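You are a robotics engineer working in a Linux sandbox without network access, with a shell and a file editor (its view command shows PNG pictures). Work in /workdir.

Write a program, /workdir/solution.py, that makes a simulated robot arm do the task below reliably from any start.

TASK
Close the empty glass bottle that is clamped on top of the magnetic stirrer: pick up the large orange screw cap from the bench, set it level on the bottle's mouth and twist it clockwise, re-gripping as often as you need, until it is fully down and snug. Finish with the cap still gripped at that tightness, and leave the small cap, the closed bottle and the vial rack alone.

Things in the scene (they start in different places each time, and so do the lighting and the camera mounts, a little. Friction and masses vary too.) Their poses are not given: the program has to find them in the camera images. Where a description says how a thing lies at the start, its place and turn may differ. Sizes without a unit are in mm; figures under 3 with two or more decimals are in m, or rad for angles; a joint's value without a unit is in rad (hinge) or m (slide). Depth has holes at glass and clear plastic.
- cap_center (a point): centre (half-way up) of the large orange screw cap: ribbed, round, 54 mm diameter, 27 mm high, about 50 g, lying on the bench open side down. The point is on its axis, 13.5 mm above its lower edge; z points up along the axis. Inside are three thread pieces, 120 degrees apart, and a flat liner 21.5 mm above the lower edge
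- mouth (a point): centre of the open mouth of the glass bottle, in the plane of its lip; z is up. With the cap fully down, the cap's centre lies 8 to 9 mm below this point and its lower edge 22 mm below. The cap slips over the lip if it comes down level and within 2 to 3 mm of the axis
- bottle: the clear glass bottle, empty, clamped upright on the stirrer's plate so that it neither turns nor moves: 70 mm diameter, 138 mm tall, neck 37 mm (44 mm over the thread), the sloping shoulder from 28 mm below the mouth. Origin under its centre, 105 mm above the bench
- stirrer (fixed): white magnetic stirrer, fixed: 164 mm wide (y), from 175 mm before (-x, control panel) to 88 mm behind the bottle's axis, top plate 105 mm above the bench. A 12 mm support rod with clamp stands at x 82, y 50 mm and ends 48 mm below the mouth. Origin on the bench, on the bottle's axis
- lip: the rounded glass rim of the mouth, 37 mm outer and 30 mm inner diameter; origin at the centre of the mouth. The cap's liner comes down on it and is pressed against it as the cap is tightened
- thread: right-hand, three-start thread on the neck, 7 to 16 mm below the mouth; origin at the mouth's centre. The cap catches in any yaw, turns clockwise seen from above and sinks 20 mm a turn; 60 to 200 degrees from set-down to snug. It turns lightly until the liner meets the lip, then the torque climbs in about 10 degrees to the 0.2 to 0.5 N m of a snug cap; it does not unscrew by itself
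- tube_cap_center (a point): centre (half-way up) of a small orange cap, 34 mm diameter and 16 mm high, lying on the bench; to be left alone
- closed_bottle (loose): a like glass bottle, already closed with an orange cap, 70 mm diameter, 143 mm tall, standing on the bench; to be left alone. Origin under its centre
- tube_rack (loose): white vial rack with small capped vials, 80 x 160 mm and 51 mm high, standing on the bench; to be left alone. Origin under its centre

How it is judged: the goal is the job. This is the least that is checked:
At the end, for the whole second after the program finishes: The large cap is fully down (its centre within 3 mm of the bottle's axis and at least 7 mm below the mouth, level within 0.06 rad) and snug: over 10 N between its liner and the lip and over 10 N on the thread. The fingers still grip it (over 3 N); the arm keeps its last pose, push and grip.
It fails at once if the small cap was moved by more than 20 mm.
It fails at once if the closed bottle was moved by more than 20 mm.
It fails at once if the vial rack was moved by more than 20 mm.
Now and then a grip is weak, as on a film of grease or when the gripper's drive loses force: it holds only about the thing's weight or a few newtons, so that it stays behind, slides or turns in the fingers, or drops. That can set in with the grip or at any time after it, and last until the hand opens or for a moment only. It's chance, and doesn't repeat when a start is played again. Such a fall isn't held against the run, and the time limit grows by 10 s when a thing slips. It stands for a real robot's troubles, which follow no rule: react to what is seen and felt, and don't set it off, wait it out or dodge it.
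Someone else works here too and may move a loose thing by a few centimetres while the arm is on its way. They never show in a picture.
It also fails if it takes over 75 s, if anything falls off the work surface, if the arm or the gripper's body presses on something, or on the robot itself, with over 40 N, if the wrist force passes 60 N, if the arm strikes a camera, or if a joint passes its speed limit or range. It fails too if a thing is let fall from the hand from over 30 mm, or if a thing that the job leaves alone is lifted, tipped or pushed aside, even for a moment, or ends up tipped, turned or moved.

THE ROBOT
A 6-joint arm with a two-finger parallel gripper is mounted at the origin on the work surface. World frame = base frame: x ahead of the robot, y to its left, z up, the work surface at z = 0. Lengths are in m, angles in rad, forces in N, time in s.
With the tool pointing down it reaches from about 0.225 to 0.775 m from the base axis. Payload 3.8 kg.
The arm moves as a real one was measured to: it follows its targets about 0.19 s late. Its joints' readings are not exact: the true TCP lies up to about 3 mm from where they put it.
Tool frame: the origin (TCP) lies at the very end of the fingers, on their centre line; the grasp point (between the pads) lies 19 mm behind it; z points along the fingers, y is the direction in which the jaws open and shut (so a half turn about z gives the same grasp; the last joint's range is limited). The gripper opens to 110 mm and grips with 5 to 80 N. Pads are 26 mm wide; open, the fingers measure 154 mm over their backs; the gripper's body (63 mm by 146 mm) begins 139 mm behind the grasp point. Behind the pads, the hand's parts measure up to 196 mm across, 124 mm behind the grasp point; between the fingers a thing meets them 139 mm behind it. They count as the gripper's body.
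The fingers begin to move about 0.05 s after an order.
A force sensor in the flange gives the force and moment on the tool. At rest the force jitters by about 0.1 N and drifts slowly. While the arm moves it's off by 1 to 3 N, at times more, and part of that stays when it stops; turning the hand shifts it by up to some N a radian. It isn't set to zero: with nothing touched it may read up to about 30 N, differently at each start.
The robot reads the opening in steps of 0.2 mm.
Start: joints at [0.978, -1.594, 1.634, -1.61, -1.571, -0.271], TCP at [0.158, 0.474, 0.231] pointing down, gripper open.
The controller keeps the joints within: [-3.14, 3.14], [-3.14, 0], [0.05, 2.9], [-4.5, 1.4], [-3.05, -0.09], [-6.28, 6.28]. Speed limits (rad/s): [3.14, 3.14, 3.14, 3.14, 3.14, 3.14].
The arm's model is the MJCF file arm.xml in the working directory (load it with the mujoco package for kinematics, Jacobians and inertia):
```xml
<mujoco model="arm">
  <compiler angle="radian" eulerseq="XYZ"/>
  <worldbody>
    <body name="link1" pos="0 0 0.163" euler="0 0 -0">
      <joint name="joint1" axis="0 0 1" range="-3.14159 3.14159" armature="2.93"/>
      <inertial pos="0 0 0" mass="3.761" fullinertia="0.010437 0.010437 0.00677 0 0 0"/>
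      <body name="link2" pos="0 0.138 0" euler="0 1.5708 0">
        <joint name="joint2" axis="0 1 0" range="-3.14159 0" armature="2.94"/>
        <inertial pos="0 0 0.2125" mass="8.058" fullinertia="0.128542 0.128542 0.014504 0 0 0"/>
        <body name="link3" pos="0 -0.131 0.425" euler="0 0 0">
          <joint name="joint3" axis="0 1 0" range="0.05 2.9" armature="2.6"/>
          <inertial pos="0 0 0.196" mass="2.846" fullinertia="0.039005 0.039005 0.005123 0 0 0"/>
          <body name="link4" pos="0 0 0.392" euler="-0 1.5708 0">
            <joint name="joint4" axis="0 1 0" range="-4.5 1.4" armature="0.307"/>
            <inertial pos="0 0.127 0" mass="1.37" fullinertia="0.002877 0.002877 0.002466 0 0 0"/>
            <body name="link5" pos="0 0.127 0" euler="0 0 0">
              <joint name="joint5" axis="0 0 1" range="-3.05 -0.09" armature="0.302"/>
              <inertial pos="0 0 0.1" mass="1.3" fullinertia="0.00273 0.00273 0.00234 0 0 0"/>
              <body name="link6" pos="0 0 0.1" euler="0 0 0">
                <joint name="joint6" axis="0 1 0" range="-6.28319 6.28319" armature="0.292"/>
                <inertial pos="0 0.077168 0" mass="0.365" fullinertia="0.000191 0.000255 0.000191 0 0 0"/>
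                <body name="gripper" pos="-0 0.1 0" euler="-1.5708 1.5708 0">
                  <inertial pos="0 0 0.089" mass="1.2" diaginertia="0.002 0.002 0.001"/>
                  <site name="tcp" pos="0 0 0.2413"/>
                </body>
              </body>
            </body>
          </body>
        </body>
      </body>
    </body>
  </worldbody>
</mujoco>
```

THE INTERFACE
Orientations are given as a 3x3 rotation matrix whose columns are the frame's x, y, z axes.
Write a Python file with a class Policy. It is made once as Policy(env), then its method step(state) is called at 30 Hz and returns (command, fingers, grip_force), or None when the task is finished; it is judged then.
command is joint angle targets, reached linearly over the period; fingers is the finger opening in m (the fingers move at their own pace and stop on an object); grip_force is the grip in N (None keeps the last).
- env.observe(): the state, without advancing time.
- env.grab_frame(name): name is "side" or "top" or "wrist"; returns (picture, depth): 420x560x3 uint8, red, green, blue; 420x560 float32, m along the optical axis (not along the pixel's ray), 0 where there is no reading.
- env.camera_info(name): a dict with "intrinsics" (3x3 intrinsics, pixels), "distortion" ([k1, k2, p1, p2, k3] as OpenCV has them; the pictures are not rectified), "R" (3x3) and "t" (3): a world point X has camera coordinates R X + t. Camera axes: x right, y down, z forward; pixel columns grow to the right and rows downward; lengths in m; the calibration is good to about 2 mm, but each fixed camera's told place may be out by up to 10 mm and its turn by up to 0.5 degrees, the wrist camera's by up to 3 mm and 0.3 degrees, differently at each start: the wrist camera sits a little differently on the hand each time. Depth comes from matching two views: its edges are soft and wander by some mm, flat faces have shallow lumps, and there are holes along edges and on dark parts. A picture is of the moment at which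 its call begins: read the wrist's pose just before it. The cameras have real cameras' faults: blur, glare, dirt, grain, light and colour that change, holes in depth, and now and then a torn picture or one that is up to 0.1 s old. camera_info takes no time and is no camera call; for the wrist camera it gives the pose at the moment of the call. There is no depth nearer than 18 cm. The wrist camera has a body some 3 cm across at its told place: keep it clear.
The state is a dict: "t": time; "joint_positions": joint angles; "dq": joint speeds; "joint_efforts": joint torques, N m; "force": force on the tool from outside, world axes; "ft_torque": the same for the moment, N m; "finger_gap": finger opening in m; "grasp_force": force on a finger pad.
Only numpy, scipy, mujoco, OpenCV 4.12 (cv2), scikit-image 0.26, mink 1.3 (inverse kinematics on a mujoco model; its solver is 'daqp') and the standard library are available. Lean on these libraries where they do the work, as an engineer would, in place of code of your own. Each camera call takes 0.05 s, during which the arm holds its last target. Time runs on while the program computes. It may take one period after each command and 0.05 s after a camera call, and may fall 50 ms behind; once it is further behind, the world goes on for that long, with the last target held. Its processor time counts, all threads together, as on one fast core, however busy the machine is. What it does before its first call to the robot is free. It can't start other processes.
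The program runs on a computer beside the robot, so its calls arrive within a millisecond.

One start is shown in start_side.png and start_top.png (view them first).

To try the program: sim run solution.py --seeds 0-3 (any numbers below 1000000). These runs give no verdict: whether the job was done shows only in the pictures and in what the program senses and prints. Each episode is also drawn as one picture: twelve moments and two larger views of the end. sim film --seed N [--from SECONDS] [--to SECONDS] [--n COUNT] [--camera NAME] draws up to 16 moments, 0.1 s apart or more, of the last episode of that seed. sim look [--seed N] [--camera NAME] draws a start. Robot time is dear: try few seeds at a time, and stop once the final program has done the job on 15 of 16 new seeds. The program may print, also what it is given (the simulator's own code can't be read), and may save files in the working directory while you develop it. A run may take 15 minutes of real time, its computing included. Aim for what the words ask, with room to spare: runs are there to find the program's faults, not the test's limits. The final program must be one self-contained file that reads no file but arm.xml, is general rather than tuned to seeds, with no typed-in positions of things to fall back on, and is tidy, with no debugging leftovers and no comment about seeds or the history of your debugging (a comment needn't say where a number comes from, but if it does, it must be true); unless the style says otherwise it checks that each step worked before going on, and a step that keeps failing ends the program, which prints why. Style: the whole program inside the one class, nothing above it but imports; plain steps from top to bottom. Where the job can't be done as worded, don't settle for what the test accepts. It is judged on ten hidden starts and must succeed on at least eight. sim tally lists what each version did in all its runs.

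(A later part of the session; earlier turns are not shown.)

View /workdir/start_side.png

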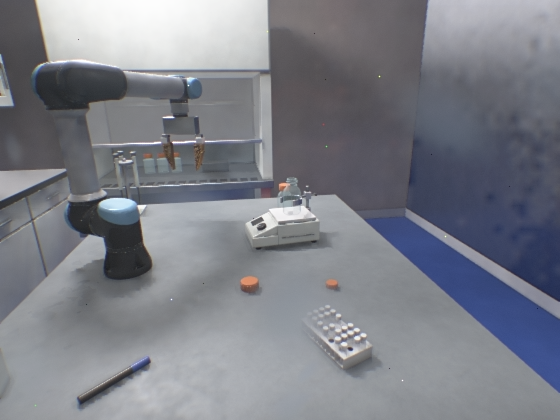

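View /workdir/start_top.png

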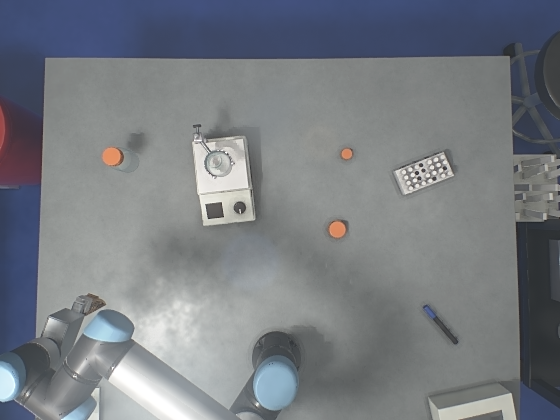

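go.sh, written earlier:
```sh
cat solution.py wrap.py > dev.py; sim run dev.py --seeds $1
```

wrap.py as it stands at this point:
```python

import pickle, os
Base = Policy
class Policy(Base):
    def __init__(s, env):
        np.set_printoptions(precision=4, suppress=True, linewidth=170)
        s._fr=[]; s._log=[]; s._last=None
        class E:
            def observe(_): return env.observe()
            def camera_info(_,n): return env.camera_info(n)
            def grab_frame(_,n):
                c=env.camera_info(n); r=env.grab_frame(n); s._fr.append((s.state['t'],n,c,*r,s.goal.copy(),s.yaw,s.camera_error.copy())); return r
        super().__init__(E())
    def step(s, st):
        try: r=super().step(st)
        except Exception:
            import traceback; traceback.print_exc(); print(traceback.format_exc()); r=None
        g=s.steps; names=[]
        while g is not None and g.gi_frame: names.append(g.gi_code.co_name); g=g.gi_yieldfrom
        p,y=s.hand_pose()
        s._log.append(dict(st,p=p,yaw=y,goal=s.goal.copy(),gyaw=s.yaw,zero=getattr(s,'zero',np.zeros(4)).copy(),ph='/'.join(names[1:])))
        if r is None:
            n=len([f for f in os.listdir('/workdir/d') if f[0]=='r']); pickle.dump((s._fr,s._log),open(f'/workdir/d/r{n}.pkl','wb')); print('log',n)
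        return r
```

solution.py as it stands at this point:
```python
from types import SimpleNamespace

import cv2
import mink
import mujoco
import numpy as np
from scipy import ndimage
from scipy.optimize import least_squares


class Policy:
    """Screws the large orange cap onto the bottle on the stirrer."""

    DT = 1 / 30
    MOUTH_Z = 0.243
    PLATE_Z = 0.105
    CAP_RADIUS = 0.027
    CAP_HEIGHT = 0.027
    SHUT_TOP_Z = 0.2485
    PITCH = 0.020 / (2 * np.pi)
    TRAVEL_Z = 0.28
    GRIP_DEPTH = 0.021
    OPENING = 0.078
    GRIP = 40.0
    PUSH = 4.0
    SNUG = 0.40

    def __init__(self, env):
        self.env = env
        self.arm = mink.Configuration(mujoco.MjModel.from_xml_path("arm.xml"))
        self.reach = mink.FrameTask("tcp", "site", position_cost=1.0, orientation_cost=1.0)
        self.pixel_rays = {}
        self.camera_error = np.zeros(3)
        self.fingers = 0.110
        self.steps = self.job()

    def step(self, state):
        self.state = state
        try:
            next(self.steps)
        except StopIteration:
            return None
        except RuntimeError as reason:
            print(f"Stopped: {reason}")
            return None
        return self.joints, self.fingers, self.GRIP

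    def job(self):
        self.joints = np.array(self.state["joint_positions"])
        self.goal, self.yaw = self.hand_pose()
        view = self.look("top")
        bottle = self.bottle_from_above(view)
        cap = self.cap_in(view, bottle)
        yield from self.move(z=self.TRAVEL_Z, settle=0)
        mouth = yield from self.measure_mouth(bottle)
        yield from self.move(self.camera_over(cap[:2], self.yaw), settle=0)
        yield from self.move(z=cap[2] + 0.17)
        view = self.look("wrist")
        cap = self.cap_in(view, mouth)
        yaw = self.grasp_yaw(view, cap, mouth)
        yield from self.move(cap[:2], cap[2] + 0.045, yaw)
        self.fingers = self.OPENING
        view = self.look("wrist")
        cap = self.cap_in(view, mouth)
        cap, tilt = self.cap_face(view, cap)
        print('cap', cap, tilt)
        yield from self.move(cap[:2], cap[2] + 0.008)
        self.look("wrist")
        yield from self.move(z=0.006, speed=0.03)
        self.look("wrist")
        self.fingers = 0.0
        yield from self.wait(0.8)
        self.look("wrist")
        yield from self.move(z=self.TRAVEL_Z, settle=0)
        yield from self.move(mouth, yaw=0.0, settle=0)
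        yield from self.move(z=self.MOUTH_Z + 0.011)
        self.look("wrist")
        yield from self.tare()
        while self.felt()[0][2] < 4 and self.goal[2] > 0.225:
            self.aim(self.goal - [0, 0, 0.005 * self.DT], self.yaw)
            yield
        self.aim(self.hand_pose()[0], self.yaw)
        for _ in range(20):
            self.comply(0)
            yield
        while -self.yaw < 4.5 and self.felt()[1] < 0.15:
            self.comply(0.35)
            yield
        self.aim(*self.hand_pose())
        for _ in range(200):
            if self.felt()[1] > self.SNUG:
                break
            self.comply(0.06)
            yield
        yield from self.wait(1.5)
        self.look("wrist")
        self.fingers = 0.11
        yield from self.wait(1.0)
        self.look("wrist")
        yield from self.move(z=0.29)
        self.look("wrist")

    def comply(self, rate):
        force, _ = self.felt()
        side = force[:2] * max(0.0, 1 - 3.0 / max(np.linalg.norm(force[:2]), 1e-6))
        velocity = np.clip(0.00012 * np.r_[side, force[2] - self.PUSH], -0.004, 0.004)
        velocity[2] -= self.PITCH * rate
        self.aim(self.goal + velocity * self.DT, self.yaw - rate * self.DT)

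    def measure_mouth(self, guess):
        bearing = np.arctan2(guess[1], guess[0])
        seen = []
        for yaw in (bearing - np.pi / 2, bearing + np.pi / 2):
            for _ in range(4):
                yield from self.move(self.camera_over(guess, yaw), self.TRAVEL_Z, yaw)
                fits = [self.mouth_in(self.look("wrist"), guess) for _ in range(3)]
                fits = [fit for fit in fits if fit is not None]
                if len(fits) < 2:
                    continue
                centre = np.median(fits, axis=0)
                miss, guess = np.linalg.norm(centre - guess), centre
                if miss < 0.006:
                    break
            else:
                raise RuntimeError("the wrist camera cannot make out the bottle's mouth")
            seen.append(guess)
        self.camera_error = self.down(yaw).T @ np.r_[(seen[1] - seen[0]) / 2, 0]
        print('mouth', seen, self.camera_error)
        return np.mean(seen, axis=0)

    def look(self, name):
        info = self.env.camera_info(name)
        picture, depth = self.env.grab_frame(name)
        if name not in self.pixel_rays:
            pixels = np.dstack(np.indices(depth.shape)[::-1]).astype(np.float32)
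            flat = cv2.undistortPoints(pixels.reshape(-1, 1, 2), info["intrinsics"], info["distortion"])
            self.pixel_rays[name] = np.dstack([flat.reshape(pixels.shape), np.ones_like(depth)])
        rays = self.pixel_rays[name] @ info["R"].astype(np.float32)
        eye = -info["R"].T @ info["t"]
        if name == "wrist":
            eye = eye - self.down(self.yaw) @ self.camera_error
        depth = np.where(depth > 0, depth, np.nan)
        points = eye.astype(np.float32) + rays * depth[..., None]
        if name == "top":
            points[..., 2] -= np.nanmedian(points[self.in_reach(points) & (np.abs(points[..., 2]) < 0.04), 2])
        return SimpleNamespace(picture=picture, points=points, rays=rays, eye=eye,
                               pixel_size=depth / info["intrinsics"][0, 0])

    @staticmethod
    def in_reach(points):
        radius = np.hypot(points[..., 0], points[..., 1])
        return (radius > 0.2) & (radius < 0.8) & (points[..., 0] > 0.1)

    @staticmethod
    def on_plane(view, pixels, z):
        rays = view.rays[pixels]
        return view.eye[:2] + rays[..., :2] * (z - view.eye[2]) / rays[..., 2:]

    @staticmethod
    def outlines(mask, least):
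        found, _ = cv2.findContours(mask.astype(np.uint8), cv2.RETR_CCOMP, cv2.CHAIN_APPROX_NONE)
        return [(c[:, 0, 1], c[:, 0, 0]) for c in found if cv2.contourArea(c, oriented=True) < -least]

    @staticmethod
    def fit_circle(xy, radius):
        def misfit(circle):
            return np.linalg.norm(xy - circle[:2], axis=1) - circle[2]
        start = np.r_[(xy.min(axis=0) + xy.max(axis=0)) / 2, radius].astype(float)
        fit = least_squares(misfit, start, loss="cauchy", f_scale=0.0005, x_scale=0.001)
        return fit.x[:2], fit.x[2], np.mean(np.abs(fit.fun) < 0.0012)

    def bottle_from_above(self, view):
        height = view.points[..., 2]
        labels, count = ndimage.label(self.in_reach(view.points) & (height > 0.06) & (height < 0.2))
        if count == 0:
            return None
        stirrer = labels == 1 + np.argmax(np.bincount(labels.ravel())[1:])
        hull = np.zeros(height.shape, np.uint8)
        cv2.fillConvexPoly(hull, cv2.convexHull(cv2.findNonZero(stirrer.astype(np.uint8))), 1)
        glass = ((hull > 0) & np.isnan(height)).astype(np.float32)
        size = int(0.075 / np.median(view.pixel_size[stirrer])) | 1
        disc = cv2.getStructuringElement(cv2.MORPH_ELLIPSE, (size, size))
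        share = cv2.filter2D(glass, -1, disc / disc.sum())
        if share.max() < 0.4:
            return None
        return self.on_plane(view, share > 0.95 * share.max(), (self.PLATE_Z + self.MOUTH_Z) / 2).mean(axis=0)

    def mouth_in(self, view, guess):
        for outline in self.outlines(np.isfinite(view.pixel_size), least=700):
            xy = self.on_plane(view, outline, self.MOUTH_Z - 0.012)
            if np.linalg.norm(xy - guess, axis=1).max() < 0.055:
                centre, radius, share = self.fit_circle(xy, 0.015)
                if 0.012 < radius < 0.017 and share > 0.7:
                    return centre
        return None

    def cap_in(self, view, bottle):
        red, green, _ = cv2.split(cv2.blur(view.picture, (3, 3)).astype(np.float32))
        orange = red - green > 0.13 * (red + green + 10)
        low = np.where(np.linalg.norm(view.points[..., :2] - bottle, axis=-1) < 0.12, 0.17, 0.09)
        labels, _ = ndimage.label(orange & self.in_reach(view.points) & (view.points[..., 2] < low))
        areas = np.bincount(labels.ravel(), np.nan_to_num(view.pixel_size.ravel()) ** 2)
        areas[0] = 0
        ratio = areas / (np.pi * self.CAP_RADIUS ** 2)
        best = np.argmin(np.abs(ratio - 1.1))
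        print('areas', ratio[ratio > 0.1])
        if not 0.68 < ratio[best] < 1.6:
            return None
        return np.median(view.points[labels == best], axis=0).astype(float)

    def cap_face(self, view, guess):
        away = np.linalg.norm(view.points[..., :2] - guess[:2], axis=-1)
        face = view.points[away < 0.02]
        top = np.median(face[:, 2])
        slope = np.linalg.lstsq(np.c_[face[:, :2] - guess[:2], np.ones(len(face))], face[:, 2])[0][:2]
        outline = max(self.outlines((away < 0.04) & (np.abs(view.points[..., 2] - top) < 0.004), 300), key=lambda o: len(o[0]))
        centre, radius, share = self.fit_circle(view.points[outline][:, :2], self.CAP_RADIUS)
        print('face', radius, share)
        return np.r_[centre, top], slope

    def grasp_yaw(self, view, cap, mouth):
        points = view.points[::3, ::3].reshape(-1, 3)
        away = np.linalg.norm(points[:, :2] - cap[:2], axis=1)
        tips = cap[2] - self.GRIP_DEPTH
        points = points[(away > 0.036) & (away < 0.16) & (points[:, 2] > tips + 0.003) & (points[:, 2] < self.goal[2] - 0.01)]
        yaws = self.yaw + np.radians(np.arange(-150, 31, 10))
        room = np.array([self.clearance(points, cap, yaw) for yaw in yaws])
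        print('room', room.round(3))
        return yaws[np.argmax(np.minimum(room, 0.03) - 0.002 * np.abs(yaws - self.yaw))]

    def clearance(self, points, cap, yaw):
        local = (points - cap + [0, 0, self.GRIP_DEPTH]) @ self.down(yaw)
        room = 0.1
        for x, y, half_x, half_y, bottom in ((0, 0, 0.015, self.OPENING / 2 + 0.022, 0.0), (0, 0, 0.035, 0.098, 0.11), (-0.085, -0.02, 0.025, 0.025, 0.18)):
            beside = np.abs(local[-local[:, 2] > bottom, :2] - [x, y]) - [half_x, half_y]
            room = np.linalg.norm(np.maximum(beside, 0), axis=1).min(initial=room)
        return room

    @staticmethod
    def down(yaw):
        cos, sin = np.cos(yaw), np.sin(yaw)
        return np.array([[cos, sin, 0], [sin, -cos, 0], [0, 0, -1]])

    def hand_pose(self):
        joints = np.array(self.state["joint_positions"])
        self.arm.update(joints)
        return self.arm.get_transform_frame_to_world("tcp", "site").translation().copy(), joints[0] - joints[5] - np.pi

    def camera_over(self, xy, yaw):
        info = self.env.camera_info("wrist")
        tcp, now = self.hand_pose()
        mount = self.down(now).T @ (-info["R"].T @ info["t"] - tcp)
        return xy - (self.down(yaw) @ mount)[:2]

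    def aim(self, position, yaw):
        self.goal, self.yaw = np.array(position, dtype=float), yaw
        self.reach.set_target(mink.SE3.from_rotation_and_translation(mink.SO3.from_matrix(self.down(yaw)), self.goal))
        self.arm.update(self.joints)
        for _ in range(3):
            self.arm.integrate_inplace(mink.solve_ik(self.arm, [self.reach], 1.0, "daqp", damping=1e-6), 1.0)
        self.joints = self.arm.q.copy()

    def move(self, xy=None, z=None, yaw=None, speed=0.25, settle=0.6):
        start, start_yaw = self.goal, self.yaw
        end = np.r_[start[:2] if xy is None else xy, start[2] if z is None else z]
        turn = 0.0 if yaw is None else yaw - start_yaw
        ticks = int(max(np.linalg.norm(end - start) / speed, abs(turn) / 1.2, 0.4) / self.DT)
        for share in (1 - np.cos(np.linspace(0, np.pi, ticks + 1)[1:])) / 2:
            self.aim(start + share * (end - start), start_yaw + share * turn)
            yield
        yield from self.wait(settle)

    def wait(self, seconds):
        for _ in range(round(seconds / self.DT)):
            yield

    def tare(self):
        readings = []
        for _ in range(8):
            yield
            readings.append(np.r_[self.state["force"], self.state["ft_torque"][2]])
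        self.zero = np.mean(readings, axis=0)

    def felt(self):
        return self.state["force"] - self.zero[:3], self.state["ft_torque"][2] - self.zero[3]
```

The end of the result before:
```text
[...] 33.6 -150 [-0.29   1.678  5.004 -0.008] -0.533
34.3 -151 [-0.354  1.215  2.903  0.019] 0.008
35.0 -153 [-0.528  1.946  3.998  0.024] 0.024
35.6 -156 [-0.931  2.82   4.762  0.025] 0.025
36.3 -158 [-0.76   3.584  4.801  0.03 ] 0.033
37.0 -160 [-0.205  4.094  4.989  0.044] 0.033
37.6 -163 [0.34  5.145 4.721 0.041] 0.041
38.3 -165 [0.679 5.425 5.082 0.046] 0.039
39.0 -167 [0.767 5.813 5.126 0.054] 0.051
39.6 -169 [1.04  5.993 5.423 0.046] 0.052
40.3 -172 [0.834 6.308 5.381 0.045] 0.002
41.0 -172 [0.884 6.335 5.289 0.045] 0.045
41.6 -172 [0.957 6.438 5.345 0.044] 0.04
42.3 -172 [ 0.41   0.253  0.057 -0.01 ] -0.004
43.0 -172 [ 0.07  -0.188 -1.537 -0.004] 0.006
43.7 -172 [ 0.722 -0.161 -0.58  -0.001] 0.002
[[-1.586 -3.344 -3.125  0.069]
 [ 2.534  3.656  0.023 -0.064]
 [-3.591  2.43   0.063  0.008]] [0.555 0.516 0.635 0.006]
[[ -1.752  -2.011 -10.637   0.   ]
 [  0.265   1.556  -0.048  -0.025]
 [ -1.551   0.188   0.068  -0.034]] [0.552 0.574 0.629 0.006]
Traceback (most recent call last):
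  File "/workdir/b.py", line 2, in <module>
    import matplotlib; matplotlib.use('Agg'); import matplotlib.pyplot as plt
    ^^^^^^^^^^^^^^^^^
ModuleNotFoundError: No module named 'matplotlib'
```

```bash
cd /workdir; cat > solution.py <<'E'
from types import SimpleNamespace

import cv2
import mink
import mujoco
import numpy as np
from scipy import ndimage
from scipy.optimize import least_squares


class Policy:
    """Screws the large orange cap onto the bottle on the stirrer.

    The hand always points down, so its pose is a position and a yaw. The steps
    are generators: every yield lets one control period pass. A cap's position
    is the centre of its top face. Units are m, rad, s, N and N m.
    """

    DT = 1 / 30
    TRIES = 5

    PLATE_Z = 0.105
    MOUTH_Z = PLATE_Z + 0.138
    CAP_RADIUS = 0.027
    CAP_HEIGHT = 0.027
    SHUT_Z = MOUTH_Z + 0.0055       # the cap's top when it is fully down
    CAUGHT_Z = SHUT_Z + 0.012       # a cap that stops higher is stuck on the lip
    LEAD = 0.020 / (2 * np.pi)      # sinking per radian of turn

    TRAVEL_Z = 0.28                 # the fingertips and a held cap clear everything
    GRIP_DEPTH = 0.021              # fingertips below the cap's top
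    OPENING = 0.078
    GRIP = 40.0
    PUSH = 4.0
    SNUG = 0.42

    def __init__(self, env):
        self.env = env
        self.arm = mink.Configuration(mujoco.MjModel.from_xml_path("arm.xml"))
        self.tcp_task = mink.FrameTask("tcp", "site", position_cost=1.0, orientation_cost=1.0)
        self.pixel_rays = {}
        self.camera_error = np.zeros(3)     # of the wrist camera's told place, tool frame
        self.wrench_log = []
        self.fingers = 0.110
        self.steps = self.job()

    def step(self, state):
        self.state = state
        self.arm.update(np.array(state["joint_positions"]))
        self.tcp = self.arm.get_transform_frame_to_world("tcp", "site").translation().copy()
        self.yaw = state["joint_positions"][0] - state["joint_positions"][5] - np.pi
        self.wrench_log.append(np.r_[self.yaw, state["force"], state["ft_torque"][2]])
        try:
            next(self.steps)
        except StopIteration:
            return None
        except RuntimeError as reason:
            print(f"Stopped: {reason}")
            return None
        return self.joints, self.fingers, self.GRIP

    # ---- The job ----

    def job(self):
        self.joints = np.array(self.state["joint_positions"])
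        self.goal, self.goal_yaw = self.tcp, self.yaw
        self.parking = self.tcp[:2]

        yield from self.find_bottle()
        yield from self.measure_mouth()
        self.learn_sensor_offset()

        for _ in range(self.TRIES):
            trouble = yield from self.pick_cap()
            trouble = trouble or (yield from self.carry_cap())
            trouble = trouble or (yield from self.set_cap_down())
            if not trouble or (yield from self.cap_fell_onto_neck()):
                break
            print(f"Fetching the cap again: {trouble}")
        else:
            raise RuntimeError(f"could not put the cap on the bottle: {trouble}")

        for _ in range(self.TRIES):
            trouble = yield from self.twist_cap()
            trouble = trouble or (yield from self.confirm_closed())
            if not trouble:
                return
            print(f"Gripping again: {trouble}")
            yield from self.regrip()
        raise RuntimeError(f"could not tighten the cap: {trouble}")

    def find_bottle(self):
        """Takes the bottle's rough place from the top camera."""
        for _ in range(self.TRIES):
            self.mouth = self.bottle_in(self.look("top"))
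            if self.mouth is not None:
                self.start_yaw = self.bearing(self.mouth) - np.pi / 2
                return
            yield from self.wait(0.2)
        raise RuntimeError("the top camera does not show the bottle on the stirrer")

    def measure_mouth(self):
        """Looks straight down the neck twice, half a turn apart.

        The mean of the two fixes is free of the camera's mounting error, and
        half their difference is that error.
        """
        yield from self.move(z=self.TRAVEL_Z, settle=0.1)
        fixes = []
        for yaw in (self.start_yaw, self.start_yaw - np.pi):
            for _ in range(self.TRIES):
                yield from self.move(self.camera_over(self.mouth, yaw), yaw=yaw)
                centre = self.median_of_looks(self.mouth_in)
                if centre is not None:
                    miss, self.mouth = np.linalg.norm(centre - self.mouth), centre
                    if miss < 0.009:
                        break
            else:
                raise RuntimeError("the wrist camera cannot make out the bottle's mouth")
            fixes.append(self.mouth)
        self.mouth = np.mean(fixes, axis=0)
        self.camera_error = self.down(yaw).T @ np.r_[fixes[1] - self.mouth, 0.0]
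        if np.linalg.norm(self.camera_error) > 0.008:
            raise RuntimeError("the two views of the mouth disagree")

    def pick_cap(self):
        """Finds and grips the cap, looking again on the way down in case it is moved."""
        self.fingers = self.OPENING
        yield from self.move(z=self.TRAVEL_Z, settle=0.1)
        cap = self.cap_in(self.look("top"))
        if cap is None:
            yield from self.move(self.parking)
            cap = self.cap_in(self.look("top"))
        if cap is None:
            return "the top camera does not show the cap"

        yaw = self.bearing(cap) - 1.5 * np.pi
        yield from self.move(self.camera_over(cap[:2], yaw), yaw=yaw)
        for _ in range(self.TRIES):
            view = self.look("wrist")
            cap = self.cap_in(view)
            if cap is None:
                return "the wrist camera does not show the cap"
            yaw = self.grasp_yaw(view, cap)
            if yaw is None:
                return "there is no room for the fingers beside the cap"
            yield from self.move(cap[:2], yaw=yaw, settle=0.1)
            cap = yield from self.approach(cap)
            if cap is not None:
                break
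            yield from self.move(z=self.TRAVEL_Z, settle=0.1)
            yield from self.move(self.camera_over(self.goal[:2], yaw))
        else:
            return "the cap does not lie still, top up and within the fingers' reach"

        yield from self.tare()
        if (yield from self.lower(cap[2] - self.GRIP_DEPTH, speed=0.025, force=6.0)):
            return "the fingers touched something on the way down"
        self.pick_pose = cap, yaw
        return (yield from self.grip())

    def approach(self, cap):
        """Brings the fingertips to just above the cap; None if the scene has changed."""
        for height in (0.05, 0.008):
            yield from self.move(cap[:2], cap[2] + height)
            view = self.look("wrist")
            self.level_camera(view)
            face = self.median_of_looks(lambda look: self.cap_face(look, cap))
            if face is None or face[3] > 0.25:
                return None
            cap = face[:3]
            if self.clearance(self.obstacles(view, cap), cap, self.goal_yaw) < 0.002:
                return None
        if np.linalg.norm(cap[:2] - self.goal[:2]) > 0.001:
            yield from self.move(cap[:2], settle=0.3)
        return cap

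    def grip(self):
        """Closes the fingers; opens and closes them again while the grip feels weak."""
        for _ in range(3):
            self.fingers = 0.0
            yield from self.wait(0.7)
            if self.hand_empty():
                return "the fingers closed on nothing"
            if self.grip_firm():
                self.held = np.array([0.0, 0.0, -self.GRIP_DEPTH])
                return None
            yield from self.release()
        return "the grip stays weak"

    def release(self):
        self.fingers = self.OPENING
        yield from self.wait(0.5)

    def carry_cap(self):
        """Takes the cap to just above the mouth and measures how it sits in the hand."""
        yield from self.move(z=self.TRAVEL_Z, settle=0.0, until=self.hand_empty)
        yield from self.move(self.mouth, yaw=self.start_yaw, settle=0.1, until=self.hand_empty)
        yield from self.move(z=self.MOUTH_Z + 0.02, until=self.hand_empty)
        face = self.cap_in_hand()
        if self.hand_empty():
            yield from self.wait(0.5)
            return "the cap slipped out of the fingers"
        if face is not None:
            # The fingers centre the cap along the tool's y.
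            self.held = self.down(self.yaw).T @ (face[:3] - self.tcp) * [1, 0, 1]
            if face[3] < 0.06 and abs(self.held[0]) < 0.007 and self.held[2] < -0.01:
                return None
        yield from self.put_cap_back()
        return "the cap has shifted in the fingers"

    def put_cap_back(self):
        cap, yaw = self.pick_pose
        yield from self.move(z=self.TRAVEL_Z + 0.015, settle=0.1, until=self.hand_empty)
        yield from self.move(cap[:2], yaw=yaw, settle=0.1, until=self.hand_empty)
        yield from self.move(z=cap[2] + 0.015, settle=0.4, until=self.hand_empty)
        if not self.hand_empty():
            yield from self.tare()
            yield from self.lower(cap[2] - self.GRIP_DEPTH, speed=0.02, force=3.0)
        yield from self.release()

    def set_cap_down(self):
        """Lowers the cap onto the thread, trying around the axis if it lands on the lip."""
        around = [0.0025 * np.array([np.cos(a), np.sin(a)]) for a in np.radians([0, 180, 60, 240, 120, 300])]
        for shift in [np.zeros(2)] + around:
            above = self.tcp_for(np.r_[self.mouth + shift, self.MOUTH_Z + self.CAP_HEIGHT + 0.003])
            yield from self.move(above[:2], above[2], settle=0.4, until=self.hand_empty)
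            yield from self.tare()
            yield from self.lower(self.SHUT_Z + self.held[2], speed=0.008, force=3.0, until=self.hand_empty)
            for _ in range(10):
                yield from self.comply(0.0)
            face = self.cap_in_hand()
            if self.hand_empty():
                return "the cap slipped out of the fingers"
            top = self.tcp[2] - self.held[2] if face is None else face[2]
            if top < self.CAUGHT_Z:
                return None
            yield from self.move(z=above[2], settle=0.0)
        raise RuntimeError("the cap does not go over the lip")

    def cap_fell_onto_neck(self):
        """After a slip over the bottle the cap may have landed where it belongs."""
        if np.linalg.norm(self.tcp[:2] - self.mouth) > 0.02:
            return False
        yield from self.release()
        yield from self.move(self.mouth, self.TRAVEL_Z)
        return self.cap_on_neck() is not None

    def twist_cap(self):
        """Turns the cap clockwise, more slowly as the torque climbs, until it is snug."""
        # Once the liner is down, the thread's play has to be taken up before the torque climbs.
        to_sink = np.clip(self.tcp[2] - self.held[2] - self.SHUT_Z, 0.0, 0.012)
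        last_yaw = self.yaw - to_sink / self.LEAD - np.radians(110)
        while self.torque() < self.SNUG:
            if not self.grip_firm():
                return "the grip is weak"
            if self.tcp[2] - self.held[2] < self.SHUT_Z - 0.004:
                return "the fingers slide down the cap"
            if self.yaw < last_yaw:
                return "the cap turns in the fingers"
            if np.linalg.norm(self.force()) > 30:
                return "the cap binds"
            yield from self.comply(np.clip(1.2 * (self.SNUG - self.torque()), 0.04, 0.45))
        return None

    def confirm_closed(self):
        """Checks that the cap is down and level, and that the torque and the grip last."""
        yield from self.wait(0.3)
        face = self.cap_in_hand()
        if face is not None and (face[2] > self.SHUT_Z + 0.004 or face[3] > 0.07):
            while self.goal_yaw < self.start_yaw and not self.hand_empty():
                yield from self.comply(-0.6)
            return "the cap was tight before it was down, and was turned back"
        yield
        if not self.grip_firm() or self.torque() < 0.6 * self.SNUG:
            return "the grip gave way"
        return None

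    def regrip(self):
        """Lets go of the cap on the neck, winds the hand back and grips it again."""
        self.aim(self.tcp, self.yaw)
        for _ in range(self.TRIES):
            yield from self.release()
            yield from self.move(z=max(self.goal[2], self.SHUT_Z - self.GRIP_DEPTH), settle=0.0)
            yield from self.move(self.mouth, yaw=self.start_yaw)
            cap = self.cap_on_neck()
            if cap is None:
                continue
            yield from self.tare()
            if self.goal[2] < cap[2] - self.GRIP_DEPTH:
                yield from self.move(z=cap[2] - self.GRIP_DEPTH, settle=0.3)
            elif (yield from self.lower(cap[2] - self.GRIP_DEPTH, speed=0.025, force=6.0)):
                continue
            if not (yield from self.grip()):
                return
        raise RuntimeError("could not grip the cap on the bottle again")

    # ---- Seeing ----

    def look(self, name):
        """Takes a picture, with each pixel's ray and world point (NaN without depth)."""
        info = self.env.camera_info(name)
        picture, depth = self.env.grab_frame(name)
        if name not in self.pixel_rays:
            pixels = np.dstack(np.indices(depth.shape)[::-1]).astype(np.float32)
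            flat = cv2.undistortPoints(pixels.reshape(-1, 1, 2), info["intrinsics"], info["distortion"])
            self.pixel_rays[name] = np.dstack([flat.reshape(pixels.shape), np.ones_like(depth)])
        rays = self.pixel_rays[name] @ info["R"].astype(np.float32)
        eye = -info["R"].T @ info["t"]
        if name == "wrist":
            eye = eye - self.down(self.yaw) @ self.camera_error
        depth = np.where(depth > 0, depth, np.nan)
        view = SimpleNamespace(picture=picture, rays=rays, eye=eye,
                               points=eye.astype(np.float32) + rays * depth[..., None],
                               pixel_size=depth / info["intrinsics"][0, 0])
        if name == "top":
            view.points[..., 2] -= self.bench_height(view, within=0.04)
        return view

    def median_of_looks(self, measure):
        """The median of a measurement over three wrist pictures; None unless two give one."""
        results = [measure(self.look("wrist")) for _ in range(3)]
        results = [result for result in results if result is not None]
        return np.median(results, axis=0) if len(results) >= 2 else None

    def bench_height(self, view, within):
        points = view.points[::4, ::4]
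        heights = points[self.in_reach(points) & (np.abs(points[..., 2]) < within), 2]
        return float(np.median(heights)) if len(heights) > 200 else 0.0

    def level_camera(self, view):
        """Corrects the wrist camera's height so that the bench reads zero."""
        self.camera_error[2] -= self.bench_height(view, within=0.008)

    def bottle_in(self, view):
        """The bottle is the round hole in the depth of the largest raised thing."""
        height = view.points[..., 2]
        labels, count = ndimage.label(self.in_reach(view.points) & (height > 0.06) & (height < 0.2))
        if count == 0:
            return None
        stirrer = labels == 1 + np.argmax(np.bincount(labels.ravel())[1:])
        hull = np.zeros(height.shape, np.uint8)
        cv2.fillConvexPoly(hull, cv2.convexHull(cv2.findNonZero(stirrer.astype(np.uint8))), 1)
        glass = ((hull > 0) & np.isnan(height)).astype(np.float32)
        size = int(0.075 / np.median(view.pixel_size[stirrer])) | 1
        disc = cv2.getStructuringElement(cv2.MORPH_ELLIPSE, (size, size))
        share = cv2.filter2D(glass, -1, disc / disc.sum())
        if share.max() < 0.4:
            return None
        return self.on_plane(view, share > 0.95 * share.max(), (self.PLATE_Z + self.MOUTH_Z) / 2).mean(axis=0)

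    def mouth_in(self, view):
        """From straight above, the neck's bore is a round island of depth inside the glass."""
        for outline in self.outlines(np.isfinite(view.pixel_size), least_area=600):
            xy = self.on_plane(view, outline, self.MOUTH_Z - 0.012)
            if np.linalg.norm(xy - self.mouth, axis=1).max() < 0.06:
                centre, radius, share = self.fit_circle(xy, 0.015)
                if 0.012 < radius < 0.017 and share > 0.65:
                    return centre
        return None

    def cap_in(self, view):
        """The large cap's rough place: the orange patch of its size, on the bench or the stirrer."""
        red, green, _ = cv2.split(cv2.blur(view.picture, (3, 3)).astype(np.float32))
        orange = red - green > 0.13 * (red + green + 10)
        on_stirrer = np.linalg.norm(view.points[..., :2] - self.mouth, axis=-1) < 0.12
        low = view.points[..., 2] < np.where(on_stirrer, 0.2, 0.115)
        labels, _ = ndimage.label(orange & low & self.in_reach(view.points))
        areas = np.bincount(labels.ravel(), np.nan_to_num(view.pixel_size.ravel()) ** 2)
        sizes = np.r_[0.0, areas[1:]] / (np.pi * self.CAP_RADIUS ** 2)
        best = np.argmin(np.abs(sizes - 1.0))
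        if not 0.6 < sizes[best] < 1.6:
            return None
        return np.median(view.points[labels == best], axis=0).astype(float)

    def cap_face(self, view, guess):
        """Fits the cap's top face near a guess: (x, y, z, tilt), or None."""
        offset = view.points - guess.astype(np.float32)
        away = np.hypot(offset[..., 0], offset[..., 1])
        across = np.abs((view.points - self.tcp) @ self.down(self.yaw)[:, 1])
        no_finger = (view.points[..., 2] < self.tcp[2] - 0.004) | (across < self.state["finger_gap"] / 2 - 0.003)
        near = (away < 0.045) & (np.abs(offset[..., 2]) < 0.02) & no_finger
        middle = offset[near & (away < 0.018)][::2].astype(float)
        if len(middle) < 100:
            return None
        plane = least_squares(lambda p: middle[:, :2] @ p[:2] + p[2] - middle[:, 2],
                              [0.0, 0.0, np.median(middle[:, 2])], loss="cauchy", f_scale=0.001).x
        flat = near & (np.abs(offset[..., :2] @ plane[:2] + plane[2] - offset[..., 2]) < 0.004)
        outlines = self.outlines(flat, least_area=500)
        if not outlines:
            return None
        centre, radius, share = self.fit_circle(offset[max(outlines, key=lambda o: len(o[0]))][:, :2], self.CAP_RADIUS)
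        if not 0.0235 < radius < 0.029 or share < 0.45:
            return None
        return np.r_[guess + np.r_[centre, centre @ plane[:2] + plane[2]], np.hypot(*plane[:2])]

    def cap_in_hand(self):
        guess = self.tcp + self.down(self.yaw) @ self.held
        return self.median_of_looks(lambda view: self.cap_face(view, guess))

    def cap_on_neck(self):
        face = self.median_of_looks(lambda view: self.cap_face(view, np.r_[self.mouth, self.SHUT_Z + 0.006]))
        if face is None or np.linalg.norm(face[:2] - self.mouth) > 0.008:
            return None
        return face[:3]

    def obstacles(self, view, cap):
        """Points around the cap that stand higher than the fingertips will go, with the glass bottle."""
        height = view.points[..., 2]
        away = np.linalg.norm(view.points[..., :2] - cap[:2].astype(np.float32), axis=-1)
        tall = (height > cap[2] - self.GRIP_DEPTH + 0.003) & (height < self.tcp[2] - 0.006)
        tall = ndimage.binary_opening(tall & (away > 0.036) & (away < 0.16), np.ones((3, 3)))
        angles = np.linspace(0, 2 * np.pi, 36)
        ring = np.c_[np.cos(angles), np.sin(angles)]
        bottle = [np.c_[self.mouth + radius * ring, np.full(len(ring), z)]
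                  for radius, z in ((0.035, self.MOUTH_Z - 0.028), (0.022, self.MOUTH_Z))]
        return np.vstack([view.points[tall][::5], *bottle])

    def clearance(self, points, cap, yaw):
        """Sideways room left to the hand when it grips the cap at this yaw."""
        local = (points - cap + [0, 0, self.GRIP_DEPTH]) @ self.down(yaw)
        # Centre x, y and half sizes in the tool frame, and height above the fingertips.
        fingers = (0.0, 0.0, 0.014, self.OPENING / 2 + 0.022, 0.0)
        body = (0.0, 0.0, 0.033, 0.098, 0.12)
        camera = (-0.085, -0.02, 0.022, 0.022, 0.19)
        room = np.inf
        for x, y, half_x, half_y, height in (fingers, body, camera):
            beside = np.abs(local[-local[:, 2] > height, :2] - [x, y]) - [half_x, half_y]
            room = np.linalg.norm(np.maximum(beside, 0), axis=1).min(initial=room)
        return room

    def grasp_yaw(self, view, cap):
        """The yaw nearest to the present one that leaves ample room, else the roomiest."""
        points = self.obstacles(view, cap)
        yaws = self.bearing(cap) - np.radians(np.arange(0, 360, 10))
        room = np.array([self.clearance(points, cap, yaw) for yaw in yaws])
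        best = np.argmax(np.minimum(room, 0.03) - 0.002 * np.abs(yaws - self.goal_yaw))
        return yaws[best] if room[best] > 0.003 else None

    @staticmethod
    def in_reach(points):
        radius = np.hypot(points[..., 0], points[..., 1])
        return (radius > 0.22) & (radius < 0.8) & (points[..., 0] > 0.1)

    @staticmethod
    def on_plane(view, pixels, z):
        rays = view.rays[pixels]
        return view.eye[:2] + rays[:, :2] * (z - view.eye[2]) / rays[:, 2:]

    @staticmethod
    def outlines(mask, least_area):
        """Outer edges of a mask's patches, as (rows, columns); holes have the opposite sign of area."""
        found, _ = cv2.findContours(mask.astype(np.uint8), cv2.RETR_LIST, cv2.CHAIN_APPROX_NONE)
        return [(c[:, 0, 1], c[:, 0, 0]) for c in found if cv2.contourArea(c, oriented=True) < -least_area]

    @staticmethod
    def fit_circle(xy, radius):
        """Robust fit: centre, radius and the share of the points that lie on the circle."""
        start = np.r_[(xy.min(axis=0) + xy.max(axis=0)) / 2, radius].astype(float)
        fit = least_squares(lambda c: np.linalg.norm(xy - c[:2], axis=1) - c[2], start,
                            loss="cauchy", f_scale=0.0005, x_scale=0.001)
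        return fit.x[:2], fit.x[2], np.mean(np.abs(fit.fun) < 0.0012)

    # ---- Feeling ----

    @staticmethod
    def harmonics(yaw):
        return np.stack([np.ones_like(yaw), np.cos(yaw), np.sin(yaw)], axis=-1)

    def learn_sensor_offset(self):
        """Fits the force sensor's offset as a sinusoid of the yaw, from the free motion so far."""
        log = np.array(self.wrench_log)
        self.sensor_offset = np.linalg.lstsq(self.harmonics(log[:, 0]), log[:, 1:])[0]

    def wrench(self, periods):
        """Mean force and torque about the vertical over the last periods, less the offset."""
        log = np.array(self.wrench_log[-periods:])
        return np.mean(log[:, 1:] - self.harmonics(log[:, 0]) @ self.sensor_offset, axis=0)

    def tare(self):
        yield from self.wait(0.2)
        self.sensor_offset[0] += self.wrench(6)

    def force(self):
        return self.wrench(1)[:3]

    def torque(self):
        return self.wrench(2)[3]

    def hand_empty(self):
        return self.state["finger_gap"] < 0.042

    def grip_firm(self):
        return 0.046 < self.state["finger_gap"] < 0.058 and self.state["grasp_force"] > self.GRIP / 2

    # ---- Moving ----

    @staticmethod
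    def down(yaw):
        cos, sin = np.cos(yaw), np.sin(yaw)
        return np.array([[cos, sin, 0], [sin, -cos, 0], [0, 0, -1]])

    @staticmethod
    def bearing(point):
        return np.arctan2(point[1], point[0])

    def camera_over(self, xy, yaw):
        """Where the TCP goes to put the wrist camera straight above a point."""
        info = self.env.camera_info("wrist")
        mount = self.down(self.yaw).T @ (-info["R"].T @ info["t"] - self.tcp)
        return xy - (self.down(yaw) @ mount)[:2]

    def tcp_for(self, cap):
        """Where the TCP goes to put the held cap at a point."""
        return cap - self.down(self.goal_yaw) @ self.held

    def aim(self, position, yaw):
        """Sets the joint targets for a hand pose, within the joints' speed limit."""
        self.goal, self.goal_yaw = np.array(position, dtype=float), yaw
        self.tcp_task.set_target(mink.SE3.from_rotation_and_translation(mink.SO3.from_matrix(self.down(yaw)), self.goal))
        self.arm.update(self.joints)
        for _ in range(3):
            self.arm.integrate_inplace(mink.solve_ik(self.arm, [self.tcp_task], 1.0, "daqp", damping=1e-5), 1.0)
        change = self.arm.q - self.joints
        self.joints = self.joints + change / max(1.0, np.abs(change).max() / (2.6 * self.DT))

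    def wait(self, seconds):
        for _ in range(round(seconds / self.DT)):
            self.aim(self.goal, self.goal_yaw)
            yield

    def move(self, xy=None, z=None, yaw=None, settle=0.6, until=lambda: False):
        """A smooth straight move; what is not given stays as it is."""
        start, start_yaw = self.goal, self.goal_yaw
        way = np.r_[start[:2] if xy is None else xy, start[2] if z is None else z] - start
        turn = 0.0 if yaw is None else yaw - start_yaw
        length = np.linalg.norm(way)
        periods = int(max(length / 0.3, 1.8 * np.sqrt(length), abs(turn) / 1.3) / self.DT) + 1
        for share in (1 - np.cos(np.linspace(0, np.pi, periods + 1)[1:])) / 2:
            if until():
                return
            self.aim(start + share * way, start_yaw + share * turn)
            yield
        yield from self.wait(settle)

    def lower(self, z, speed, force, until=lambda: False):
        """Goes straight down to a height; stops and returns True if it meets the given force."""
        for _ in range(int((self.tcp[2] - z) / speed / self.DT) + 12):
            if until():
                break
            if self.force()[2] > force:
                self.aim(np.r_[self.goal[:2], self.tcp[2]], self.goal_yaw)
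                return True
            self.aim(np.r_[self.goal[:2], max(z, self.goal[2] - speed * self.DT)], self.goal_yaw)
            yield
        return False

    def comply(self, rate):
        """One period of turning clockwise about the cap's axis, pressing lightly and giving way sideways."""
        force = self.force()
        sideways = force[:2] - np.clip(force[:2], -1.0, 1.0)
        velocity = np.clip(0.00025 * np.r_[sideways, force[2] - self.PUSH], -0.005, 0.005)
        cap = self.goal + self.down(self.goal_yaw) @ self.held
        if cap[2] > self.SHUT_Z:
            velocity[2] -= self.LEAD * rate
        yaw = self.goal_yaw - rate * self.DT
        self.aim(cap + velocity * self.DT - self.down(yaw) @ self.held, yaw)
        yield
E
cat > wrap.py <<'E'

import pickle, os
Base = Policy
class Policy(Base):
    def __init__(s, env):
        np.set_printoptions(precision=1, suppress=True, linewidth=170)
        s._fr=[]; s._log=[]
        class E:
            def observe(_): return env.observe()
            def camera_info(_,n): return env.camera_info(n)
            def grab_frame(_,n):
                c=env.camera_info(n); r=env.grab_frame(n); s._fr.append((s.state['t'],n,c,*r,s.tcp.copy(),s.yaw,s.camera_error.copy(),s.state['finger_gap'])); return r
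        super().__init__(E())
    def cap_in_hand(s):
        f=super().cap_in_hand()
        print(f"{s.state['t']:.1f} inhand", None if f is None else (s.down(s.yaw).T@(f[:3]-s.tcp)*1e3, 'rel', (f[:3]-np.r_[s.mouth,s.SHUT_Z])*1e3, f"tilt {f[3]:.3f} yaw {np.degrees(s.yaw-s.start_yaw):.0f}"))
        return f
    def step(s, st):
        try: r=super().step(st)
        except Exception:
            import traceback; print(traceback.format_exc()); r=None
        g=s.steps; names=[]
        while g is not None and g.gi_frame: names.append(g.gi_code.co_name); g=g.gi_yieldfrom
        w=s.wrench(1) if hasattr(s,'sensor_offset') else np.zeros(4)
        s._log.append(dict(st,p=s.tcp,yaw=s.yaw,goal=s.goal.copy(),gyaw=s.goal_yaw,zero=np.r_[st['force'],st['ft_torque'][2]]-w,ph='/'.join(names[1:])))
        if r is None:
            import time
            n=0
            while True:
                try: f=open(f'/workdir/d/r{n}.pkl','xb'); break
                except FileExistsError: n+=1
            pickle.dump((s._fr,s._log),f); f.close()
            print('log',n,'camerr',s.camera_error*1e3,'F',w[:3],f"T {w[3]:.3f} j6 {st['joint_efforts'][5]:.3f} grip {st['grasp_force']:.0f}",'tcp-mouth',(s.tcp-np.r_[s.mouth,s.SHUT_Z])*1e3)
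        return r
E
sh go.sh 1-3
```

```text
seed 1: ran (34.52 s)
  peaks (forces smoothed over 0.04 s; joint_speed as a share of its limit): {'wrist_N': 5.91, 'joint_speed': 0.7}
  printed:
    20.8 inhand (array([ -0.7,  -1.5, -21.1]), 'rel', array([ 1.2,  1.2, 35.6]), 'tilt 0.003 yaw -0')
    24.5 inhand (array([ -0.6,  -1.5, -21.2]), 'rel', array([1.5, 0.5, 7.1]), 'tilt 0.004 yaw 0')
    33.0 inhand (array([ -0.7,  -1.7, -21.2]), 'rel', array([-1.6, -0.2, -0.4]), 'tilt 0.008 yaw -188')
    log 3 camerr [0.8 3.  2.1] F [-1.1  0.8  3.5] T 0.328 j6 0.322 grip 40 tcp-mouth [ -0.1   0.9 -21.6]
seed 2: ran (31.33 s)
  peaks (forces smoothed over 0.04 s; joint_speed as a share of its limit): {'wrist_N': 5.48, 'joint_speed': 0.7}; upsets: ['cap was moved 19 mm at 9.5 s']
  printed:
    18.8 inhand (array([ -0.8,  -1.1, -21. ]), 'rel', array([ 0.9,  1. , 35.5]), 'tilt 0.002 yaw -0')
    22.9 inhand (array([ -0.8,  -1.2, -21. ]), 'rel', array([1.2, 0.3, 4. ]), 'tilt 0.005 yaw 0')
    29.9 inhand (array([ -0.7,  -1. , -21. ]), 'rel', array([-0.1, -0.3, -0.9]), 'tilt 0.003 yaw -139')
    log 2 camerr [ 1.7 -0.1  1.8] F [1.7 1.5 3.2] T 0.463 j6 0.461 grip 40 tcp-mouth [ -0.1   0.9 -21.9]
seed 3: ran (30.73 s)
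  peaks (forces smoothed over 0.04 s; joint_speed as a share of its limit): {'wrist_N': 6.38, 'joint_speed': 0.71}; upsets: ['cap was moved 25 mm at 8.4 s']
  printed:
    19.6 inhand (array([ -0.6,  -1.6, -21.2]), 'rel', array([ 1.4,  0.8, 35.7]), 'tilt 0.010 yaw -0')
    23.9 inhand (array([ -0.6,  -1.6, -21.2]), 'rel', array([1.6, 0.3, 2.8]), 'tilt 0.008 yaw 0')
    29.2 inhand (array([ -0.5,  -1.6, -21.2]), 'rel', array([-0. , -1.6, -0.3]), 'tilt 0.006 yaw -107')
    log 1 camerr [-0.8  0.9  1.5] F [ 1.1 -0.7  3.5] T 0.380 j6 0.355 grip 40 tcp-mouth [ -0.4   0.  -21.5]
seed 1 drawn, picture: /workdir/pics/film_8_1.png
seed 2 drawn, picture: /workdir/pics/film_8_2.png
seed 3 drawn, picture: /workdir/pics/film_8_3.png
3 run
```

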